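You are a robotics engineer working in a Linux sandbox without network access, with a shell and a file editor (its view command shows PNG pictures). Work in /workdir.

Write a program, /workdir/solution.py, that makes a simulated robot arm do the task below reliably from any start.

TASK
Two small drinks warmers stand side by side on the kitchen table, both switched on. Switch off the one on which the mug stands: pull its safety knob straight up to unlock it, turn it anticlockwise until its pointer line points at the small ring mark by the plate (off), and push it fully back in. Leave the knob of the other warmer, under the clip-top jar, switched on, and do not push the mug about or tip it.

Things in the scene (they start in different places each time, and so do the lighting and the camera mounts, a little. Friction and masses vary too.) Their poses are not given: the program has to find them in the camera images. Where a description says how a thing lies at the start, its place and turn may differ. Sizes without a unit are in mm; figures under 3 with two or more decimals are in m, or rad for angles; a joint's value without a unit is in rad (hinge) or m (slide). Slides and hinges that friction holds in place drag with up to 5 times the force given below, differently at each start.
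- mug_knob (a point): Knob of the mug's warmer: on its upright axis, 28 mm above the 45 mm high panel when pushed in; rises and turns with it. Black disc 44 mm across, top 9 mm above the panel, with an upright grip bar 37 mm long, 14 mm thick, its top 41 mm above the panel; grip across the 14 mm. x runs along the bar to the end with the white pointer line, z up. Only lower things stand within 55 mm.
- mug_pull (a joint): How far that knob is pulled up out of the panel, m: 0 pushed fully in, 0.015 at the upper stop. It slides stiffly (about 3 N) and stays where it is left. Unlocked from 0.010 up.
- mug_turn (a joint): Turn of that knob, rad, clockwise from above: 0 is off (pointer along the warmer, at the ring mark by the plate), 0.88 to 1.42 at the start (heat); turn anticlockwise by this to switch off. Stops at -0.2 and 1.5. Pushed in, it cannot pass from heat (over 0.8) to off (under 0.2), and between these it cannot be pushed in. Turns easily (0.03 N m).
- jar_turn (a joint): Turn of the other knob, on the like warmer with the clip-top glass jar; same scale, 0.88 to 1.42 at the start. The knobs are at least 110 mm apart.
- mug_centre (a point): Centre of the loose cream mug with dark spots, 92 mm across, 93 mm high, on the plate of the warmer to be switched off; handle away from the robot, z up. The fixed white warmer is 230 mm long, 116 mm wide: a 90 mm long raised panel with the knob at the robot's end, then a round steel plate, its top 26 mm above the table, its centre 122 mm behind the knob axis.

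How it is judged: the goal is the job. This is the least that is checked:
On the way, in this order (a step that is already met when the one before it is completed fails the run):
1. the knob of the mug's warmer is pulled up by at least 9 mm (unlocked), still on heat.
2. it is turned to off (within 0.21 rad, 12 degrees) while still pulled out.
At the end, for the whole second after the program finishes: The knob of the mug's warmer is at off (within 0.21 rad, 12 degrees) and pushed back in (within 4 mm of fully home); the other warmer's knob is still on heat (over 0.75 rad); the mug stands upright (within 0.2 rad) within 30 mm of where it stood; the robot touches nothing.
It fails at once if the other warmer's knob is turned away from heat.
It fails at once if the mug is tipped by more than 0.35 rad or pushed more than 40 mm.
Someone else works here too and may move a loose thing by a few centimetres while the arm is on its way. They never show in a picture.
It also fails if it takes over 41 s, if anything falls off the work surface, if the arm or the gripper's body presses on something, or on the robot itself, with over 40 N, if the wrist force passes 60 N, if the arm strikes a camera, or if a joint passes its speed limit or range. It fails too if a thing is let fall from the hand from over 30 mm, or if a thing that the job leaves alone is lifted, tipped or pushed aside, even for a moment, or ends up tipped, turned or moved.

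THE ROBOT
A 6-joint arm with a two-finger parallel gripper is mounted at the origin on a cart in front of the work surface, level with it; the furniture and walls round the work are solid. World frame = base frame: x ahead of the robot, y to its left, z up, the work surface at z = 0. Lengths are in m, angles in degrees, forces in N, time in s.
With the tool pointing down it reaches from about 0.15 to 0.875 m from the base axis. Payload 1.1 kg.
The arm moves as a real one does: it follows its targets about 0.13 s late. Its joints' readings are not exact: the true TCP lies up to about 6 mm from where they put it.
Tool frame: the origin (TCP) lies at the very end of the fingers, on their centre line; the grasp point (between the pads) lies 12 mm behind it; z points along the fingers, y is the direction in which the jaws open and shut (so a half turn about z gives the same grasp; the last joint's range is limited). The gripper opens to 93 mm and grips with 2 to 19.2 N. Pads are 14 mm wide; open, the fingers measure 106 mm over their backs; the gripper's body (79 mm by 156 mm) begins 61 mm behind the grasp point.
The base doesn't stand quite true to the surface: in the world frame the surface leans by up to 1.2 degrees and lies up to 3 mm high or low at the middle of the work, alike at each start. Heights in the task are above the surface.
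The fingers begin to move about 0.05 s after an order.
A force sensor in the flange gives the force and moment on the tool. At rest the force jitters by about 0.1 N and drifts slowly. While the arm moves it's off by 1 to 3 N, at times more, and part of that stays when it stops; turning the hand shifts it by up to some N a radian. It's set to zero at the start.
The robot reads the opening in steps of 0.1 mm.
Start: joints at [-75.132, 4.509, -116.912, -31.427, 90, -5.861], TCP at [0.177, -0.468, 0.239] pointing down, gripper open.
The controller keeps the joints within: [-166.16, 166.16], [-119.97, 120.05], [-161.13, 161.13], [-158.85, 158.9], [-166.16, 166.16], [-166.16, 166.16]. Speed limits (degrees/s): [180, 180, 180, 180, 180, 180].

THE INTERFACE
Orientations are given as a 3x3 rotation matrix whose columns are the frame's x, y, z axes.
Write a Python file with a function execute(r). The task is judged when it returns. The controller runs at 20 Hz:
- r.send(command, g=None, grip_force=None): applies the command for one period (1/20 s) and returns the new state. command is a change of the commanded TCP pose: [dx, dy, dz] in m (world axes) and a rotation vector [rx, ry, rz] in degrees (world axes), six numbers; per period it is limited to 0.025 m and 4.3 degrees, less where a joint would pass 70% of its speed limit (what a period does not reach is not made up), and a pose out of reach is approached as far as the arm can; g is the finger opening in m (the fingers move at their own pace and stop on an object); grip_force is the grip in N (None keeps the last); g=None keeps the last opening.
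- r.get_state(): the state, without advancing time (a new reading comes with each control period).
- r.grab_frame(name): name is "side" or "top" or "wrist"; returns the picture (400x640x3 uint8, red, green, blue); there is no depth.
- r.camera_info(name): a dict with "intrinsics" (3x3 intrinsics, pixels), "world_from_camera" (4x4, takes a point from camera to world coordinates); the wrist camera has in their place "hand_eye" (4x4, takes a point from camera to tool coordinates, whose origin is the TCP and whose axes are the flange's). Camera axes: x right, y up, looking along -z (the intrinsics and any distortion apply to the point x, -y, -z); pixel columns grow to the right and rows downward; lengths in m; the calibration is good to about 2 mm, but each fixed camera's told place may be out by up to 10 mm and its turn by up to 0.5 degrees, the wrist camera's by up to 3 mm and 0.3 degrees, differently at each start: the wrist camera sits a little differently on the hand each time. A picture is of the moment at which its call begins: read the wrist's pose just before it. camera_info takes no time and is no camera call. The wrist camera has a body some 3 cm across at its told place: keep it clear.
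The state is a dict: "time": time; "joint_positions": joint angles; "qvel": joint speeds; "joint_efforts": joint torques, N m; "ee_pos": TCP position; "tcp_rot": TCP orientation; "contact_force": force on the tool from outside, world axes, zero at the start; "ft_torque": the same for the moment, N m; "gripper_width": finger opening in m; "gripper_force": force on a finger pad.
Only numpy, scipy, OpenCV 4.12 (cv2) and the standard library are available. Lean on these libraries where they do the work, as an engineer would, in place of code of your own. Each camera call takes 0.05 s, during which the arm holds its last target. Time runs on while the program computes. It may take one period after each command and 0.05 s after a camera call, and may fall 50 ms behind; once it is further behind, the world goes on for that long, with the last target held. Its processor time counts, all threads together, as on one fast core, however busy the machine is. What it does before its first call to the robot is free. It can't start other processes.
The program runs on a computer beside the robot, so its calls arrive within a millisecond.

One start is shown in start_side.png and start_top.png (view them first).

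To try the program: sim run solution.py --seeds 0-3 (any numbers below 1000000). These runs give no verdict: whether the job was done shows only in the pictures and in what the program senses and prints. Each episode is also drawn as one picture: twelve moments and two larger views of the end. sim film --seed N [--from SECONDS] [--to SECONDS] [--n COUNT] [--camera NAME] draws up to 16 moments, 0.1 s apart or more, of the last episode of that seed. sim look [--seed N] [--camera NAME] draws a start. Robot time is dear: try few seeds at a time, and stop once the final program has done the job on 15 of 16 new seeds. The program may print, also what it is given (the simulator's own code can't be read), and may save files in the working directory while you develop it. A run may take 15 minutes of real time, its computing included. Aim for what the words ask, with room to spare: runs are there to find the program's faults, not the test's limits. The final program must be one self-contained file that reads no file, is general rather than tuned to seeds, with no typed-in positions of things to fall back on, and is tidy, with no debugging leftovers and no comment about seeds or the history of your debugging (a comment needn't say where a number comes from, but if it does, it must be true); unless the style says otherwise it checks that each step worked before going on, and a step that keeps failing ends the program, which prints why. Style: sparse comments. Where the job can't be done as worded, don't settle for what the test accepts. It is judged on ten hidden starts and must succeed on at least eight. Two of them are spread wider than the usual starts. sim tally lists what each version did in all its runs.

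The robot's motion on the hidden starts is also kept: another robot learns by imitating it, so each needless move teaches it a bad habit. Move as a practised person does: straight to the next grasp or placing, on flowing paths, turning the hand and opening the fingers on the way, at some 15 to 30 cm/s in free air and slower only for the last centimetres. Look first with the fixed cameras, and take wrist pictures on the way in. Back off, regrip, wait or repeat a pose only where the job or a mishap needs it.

View /workdir/start_side.png

View /workdir/start_top.png

```bash
cd /workdir; ls -la; sim --help; sim run --help; sim look --help; sim film --help; nproc; python3 -c "import cv2, scipy; print(cv2.__version__, scipy.__version__)"
```

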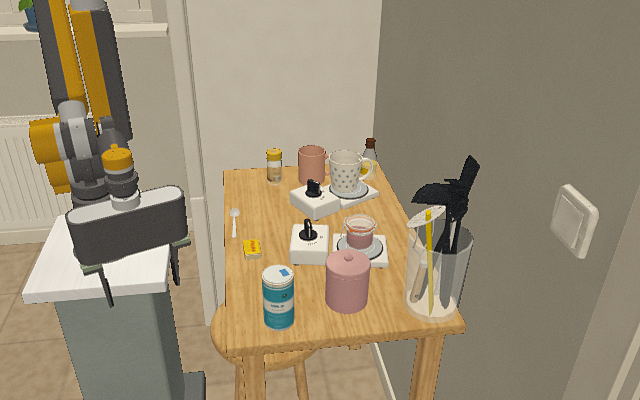

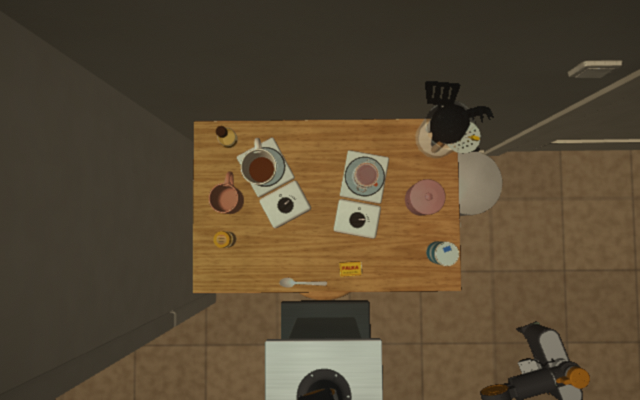

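```text
total 688
drwxr-xr-x  3 agent agent   4096 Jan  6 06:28 .
drwxr-xr-x 23 root  root    4096 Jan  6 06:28 ..
drwxr-xr-x  2 agent agent   4096 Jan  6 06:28 pics
-rw-r--r--  1 agent agent 418500 Jan  1  1970 start_side.png
-rw-r--r--  1 agent agent 269669 Jan  1  1970 start_top.png
usage: sim [-h] {run,look,film,tally} ...

positional arguments:
  {run,look,film,tally}

options:
  -h, --help            show this help message and exit
usage: sim run [-h] [--seeds SEEDS] [--film] program

positional arguments:
  program

options:
  -h, --help     show this help message and exit
  --seeds SEEDS
  --film
usage: sim look [-h] [--seed SEED] [--camera CAMERA]

options:
  -h, --help       show this help message and exit
  --seed SEED
  --camera CAMERA
usage: sim film [-h] [--seed SEED] [--from START] [--to STOP] [--n N]
                [--camera CAMERA]

options:
  -h, --help       show this help message and exit
  --seed SEED
  --from START
  --to STOP
  --n N
  --camera CAMERA
4
4.12.0 1.16.1
```

```bash
cd /workdir; for s in 1 2; do sim look --seed $s; done; sim look --seed 1 --camera wrist; ls -la pics
cat > probe.py <<'E'
import numpy as np, cv2, pickle, time
def execute(r):
    s=r.get_state(); print(s)
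    d={'s':s}
    for n in ('side','top','wrist'):
        d[n]=r.grab_frame(n); d[n+'_i']=r.camera_info(n); print(n,d[n+'_i'])
    pickle.dump(d,open('probe_%d.pkl'%int(time.time()*1000),'wb'))
E
sim run probe.py --seeds 0; ls . pics; sim tally
```

```text
picture: /workdir/pics/look_1.png
picture: /workdir/pics/look_2.png
picture: /workdir/pics/look_3.png
total 1236
drwxr-xr-x 2 agent agent   4096 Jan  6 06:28 .
drwxr-xr-x 3 agent agent   4096 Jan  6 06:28 ..
-rw-r--r-- 1 agent agent 425506 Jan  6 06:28 look_1.png
-rw-r--r-- 1 agent agent 427445 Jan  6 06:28 look_2.png
-rw-r--r-- 1 agent agent 398715 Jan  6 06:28 look_3.png
seed 0: ran (1.45 s)
  peaks (forces smoothed over 0.04 s; joint_speed as a share of its limit): {'wrist_N': 0.02, 'joint_speed': 0.0}
  printed:
    {'time': 0.0, 'joint_positions': array([ -75.13333675,    4.5407211 , -116.91259185,  -31.3765722 ,
             89.99991829,   -5.86363093]), 'qvel': array([ 0.06737246, -0.0415009 , -0.1129363 , -0.08023686, -0.13714296,
           -0.02085496]), 'joint_efforts': array([ 1.80955049e-01, -9.91437734e+00,  9.44837929e+00, -1.69205970e+00,
           -4.03486058e-03,  1.80860494e-02]), 'ee_pos': array([ 0.17694123, -0.46746807,  0.23812905]), 'tcp_rot': array([[ 3.53969166e-01, -9.35257029e-01, -3.45023294e-04],
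           [-9.35256144e-01, -3.53969308e-01,  1.29417743e-03],
           [-1.33251620e-03, -1.35413750e-04, -9.99999103e-01]]), 'contact_force': array([0., 0., 0.]), 'ft_torque': array([-3.97707729e-05, -5.59587480e-04,  3.38500286e-04]), 'gripper_force': 0.0, 'gripper_width': 0.093096}
    side {'intrinsics': array([[550.13680772,   0.        , 316.42897282],
           [  0.        , 550.13680772, 202.32385329],
           [  0.        ,   0.        ,   1.        ]]), 'world_from_camera': array([[ 0.98565325,  0.11215897, -0.12612703,  0.33329326],
           [-0.16611908,  0.51240591, -0.84252278, -1.12061753],
           [-0.02986825,  0.85138743,  0.5236863 ,  0.78210877],
           [ 0.        ,  0.        ,  0.        ,  1.        ]])}
    top {'intrinsics': array([[512.99890915,   0.        , 323.44616422],
           [  0.        , 512.99890915, 204.47218705],
           [  0.        ,   0.        ,   1.        ]]), 'world_from_camera': array([[-8.72782789e-05,  9.98956783e-01, -4.56654962e-02,
             4.60169297e-01],
           [-9.99902245e-01,  5.51310601e-04,  1.39712751e-02,
             2.50243857e-02],
           [ 1.39818759e-02,  4.56622516e-02,  9.98859082e-01,
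             1.41104459e+00],
           [ 0.00000000e+00,  0.00000000e+00,  0.00000000e+00,
             1.00000000e+00]])}
    wrist {'intrinsics': array([[397.38010687,   0.        , 313.20159979],
           [  0.        , 397.38010687, 201.11636278],
           [  0.        ,   0.        ,   1.        ]]), 'hand_eye': array([[-4.42185073e-04,  9.59385801e-01,  2.82096949e-01,
             7.42512280e-02],
           [ 9.99999881e-01,  3.66002567e-04,  3.22752000e-04,
            -2.36966099e-02],
           [ 2.06395479e-04,  2.82097058e-01, -9.59385849e-01,
            -1.42730283e-01],
           [ 0.00000000e+00,  0.00000000e+00,  0.00000000e+00,
             1.00000000e+00]])}
1 run
.:
pics
probe.py
probe_1799216915196.pkl
start_side.png
start_top.png

pics:
look_1.png
look_2.png
look_3.png
version 1, probe.py: 1 runs, on seeds 0; peak wrist force 0 N, highest fall 0 mm, largest shift of a thing to be left alone 1 mm
The program as it stands hasn't run.
```

View /workdir/pics/look_1.png

View /workdir/pics/look_2.png

View /workdir/pics/look_3.png

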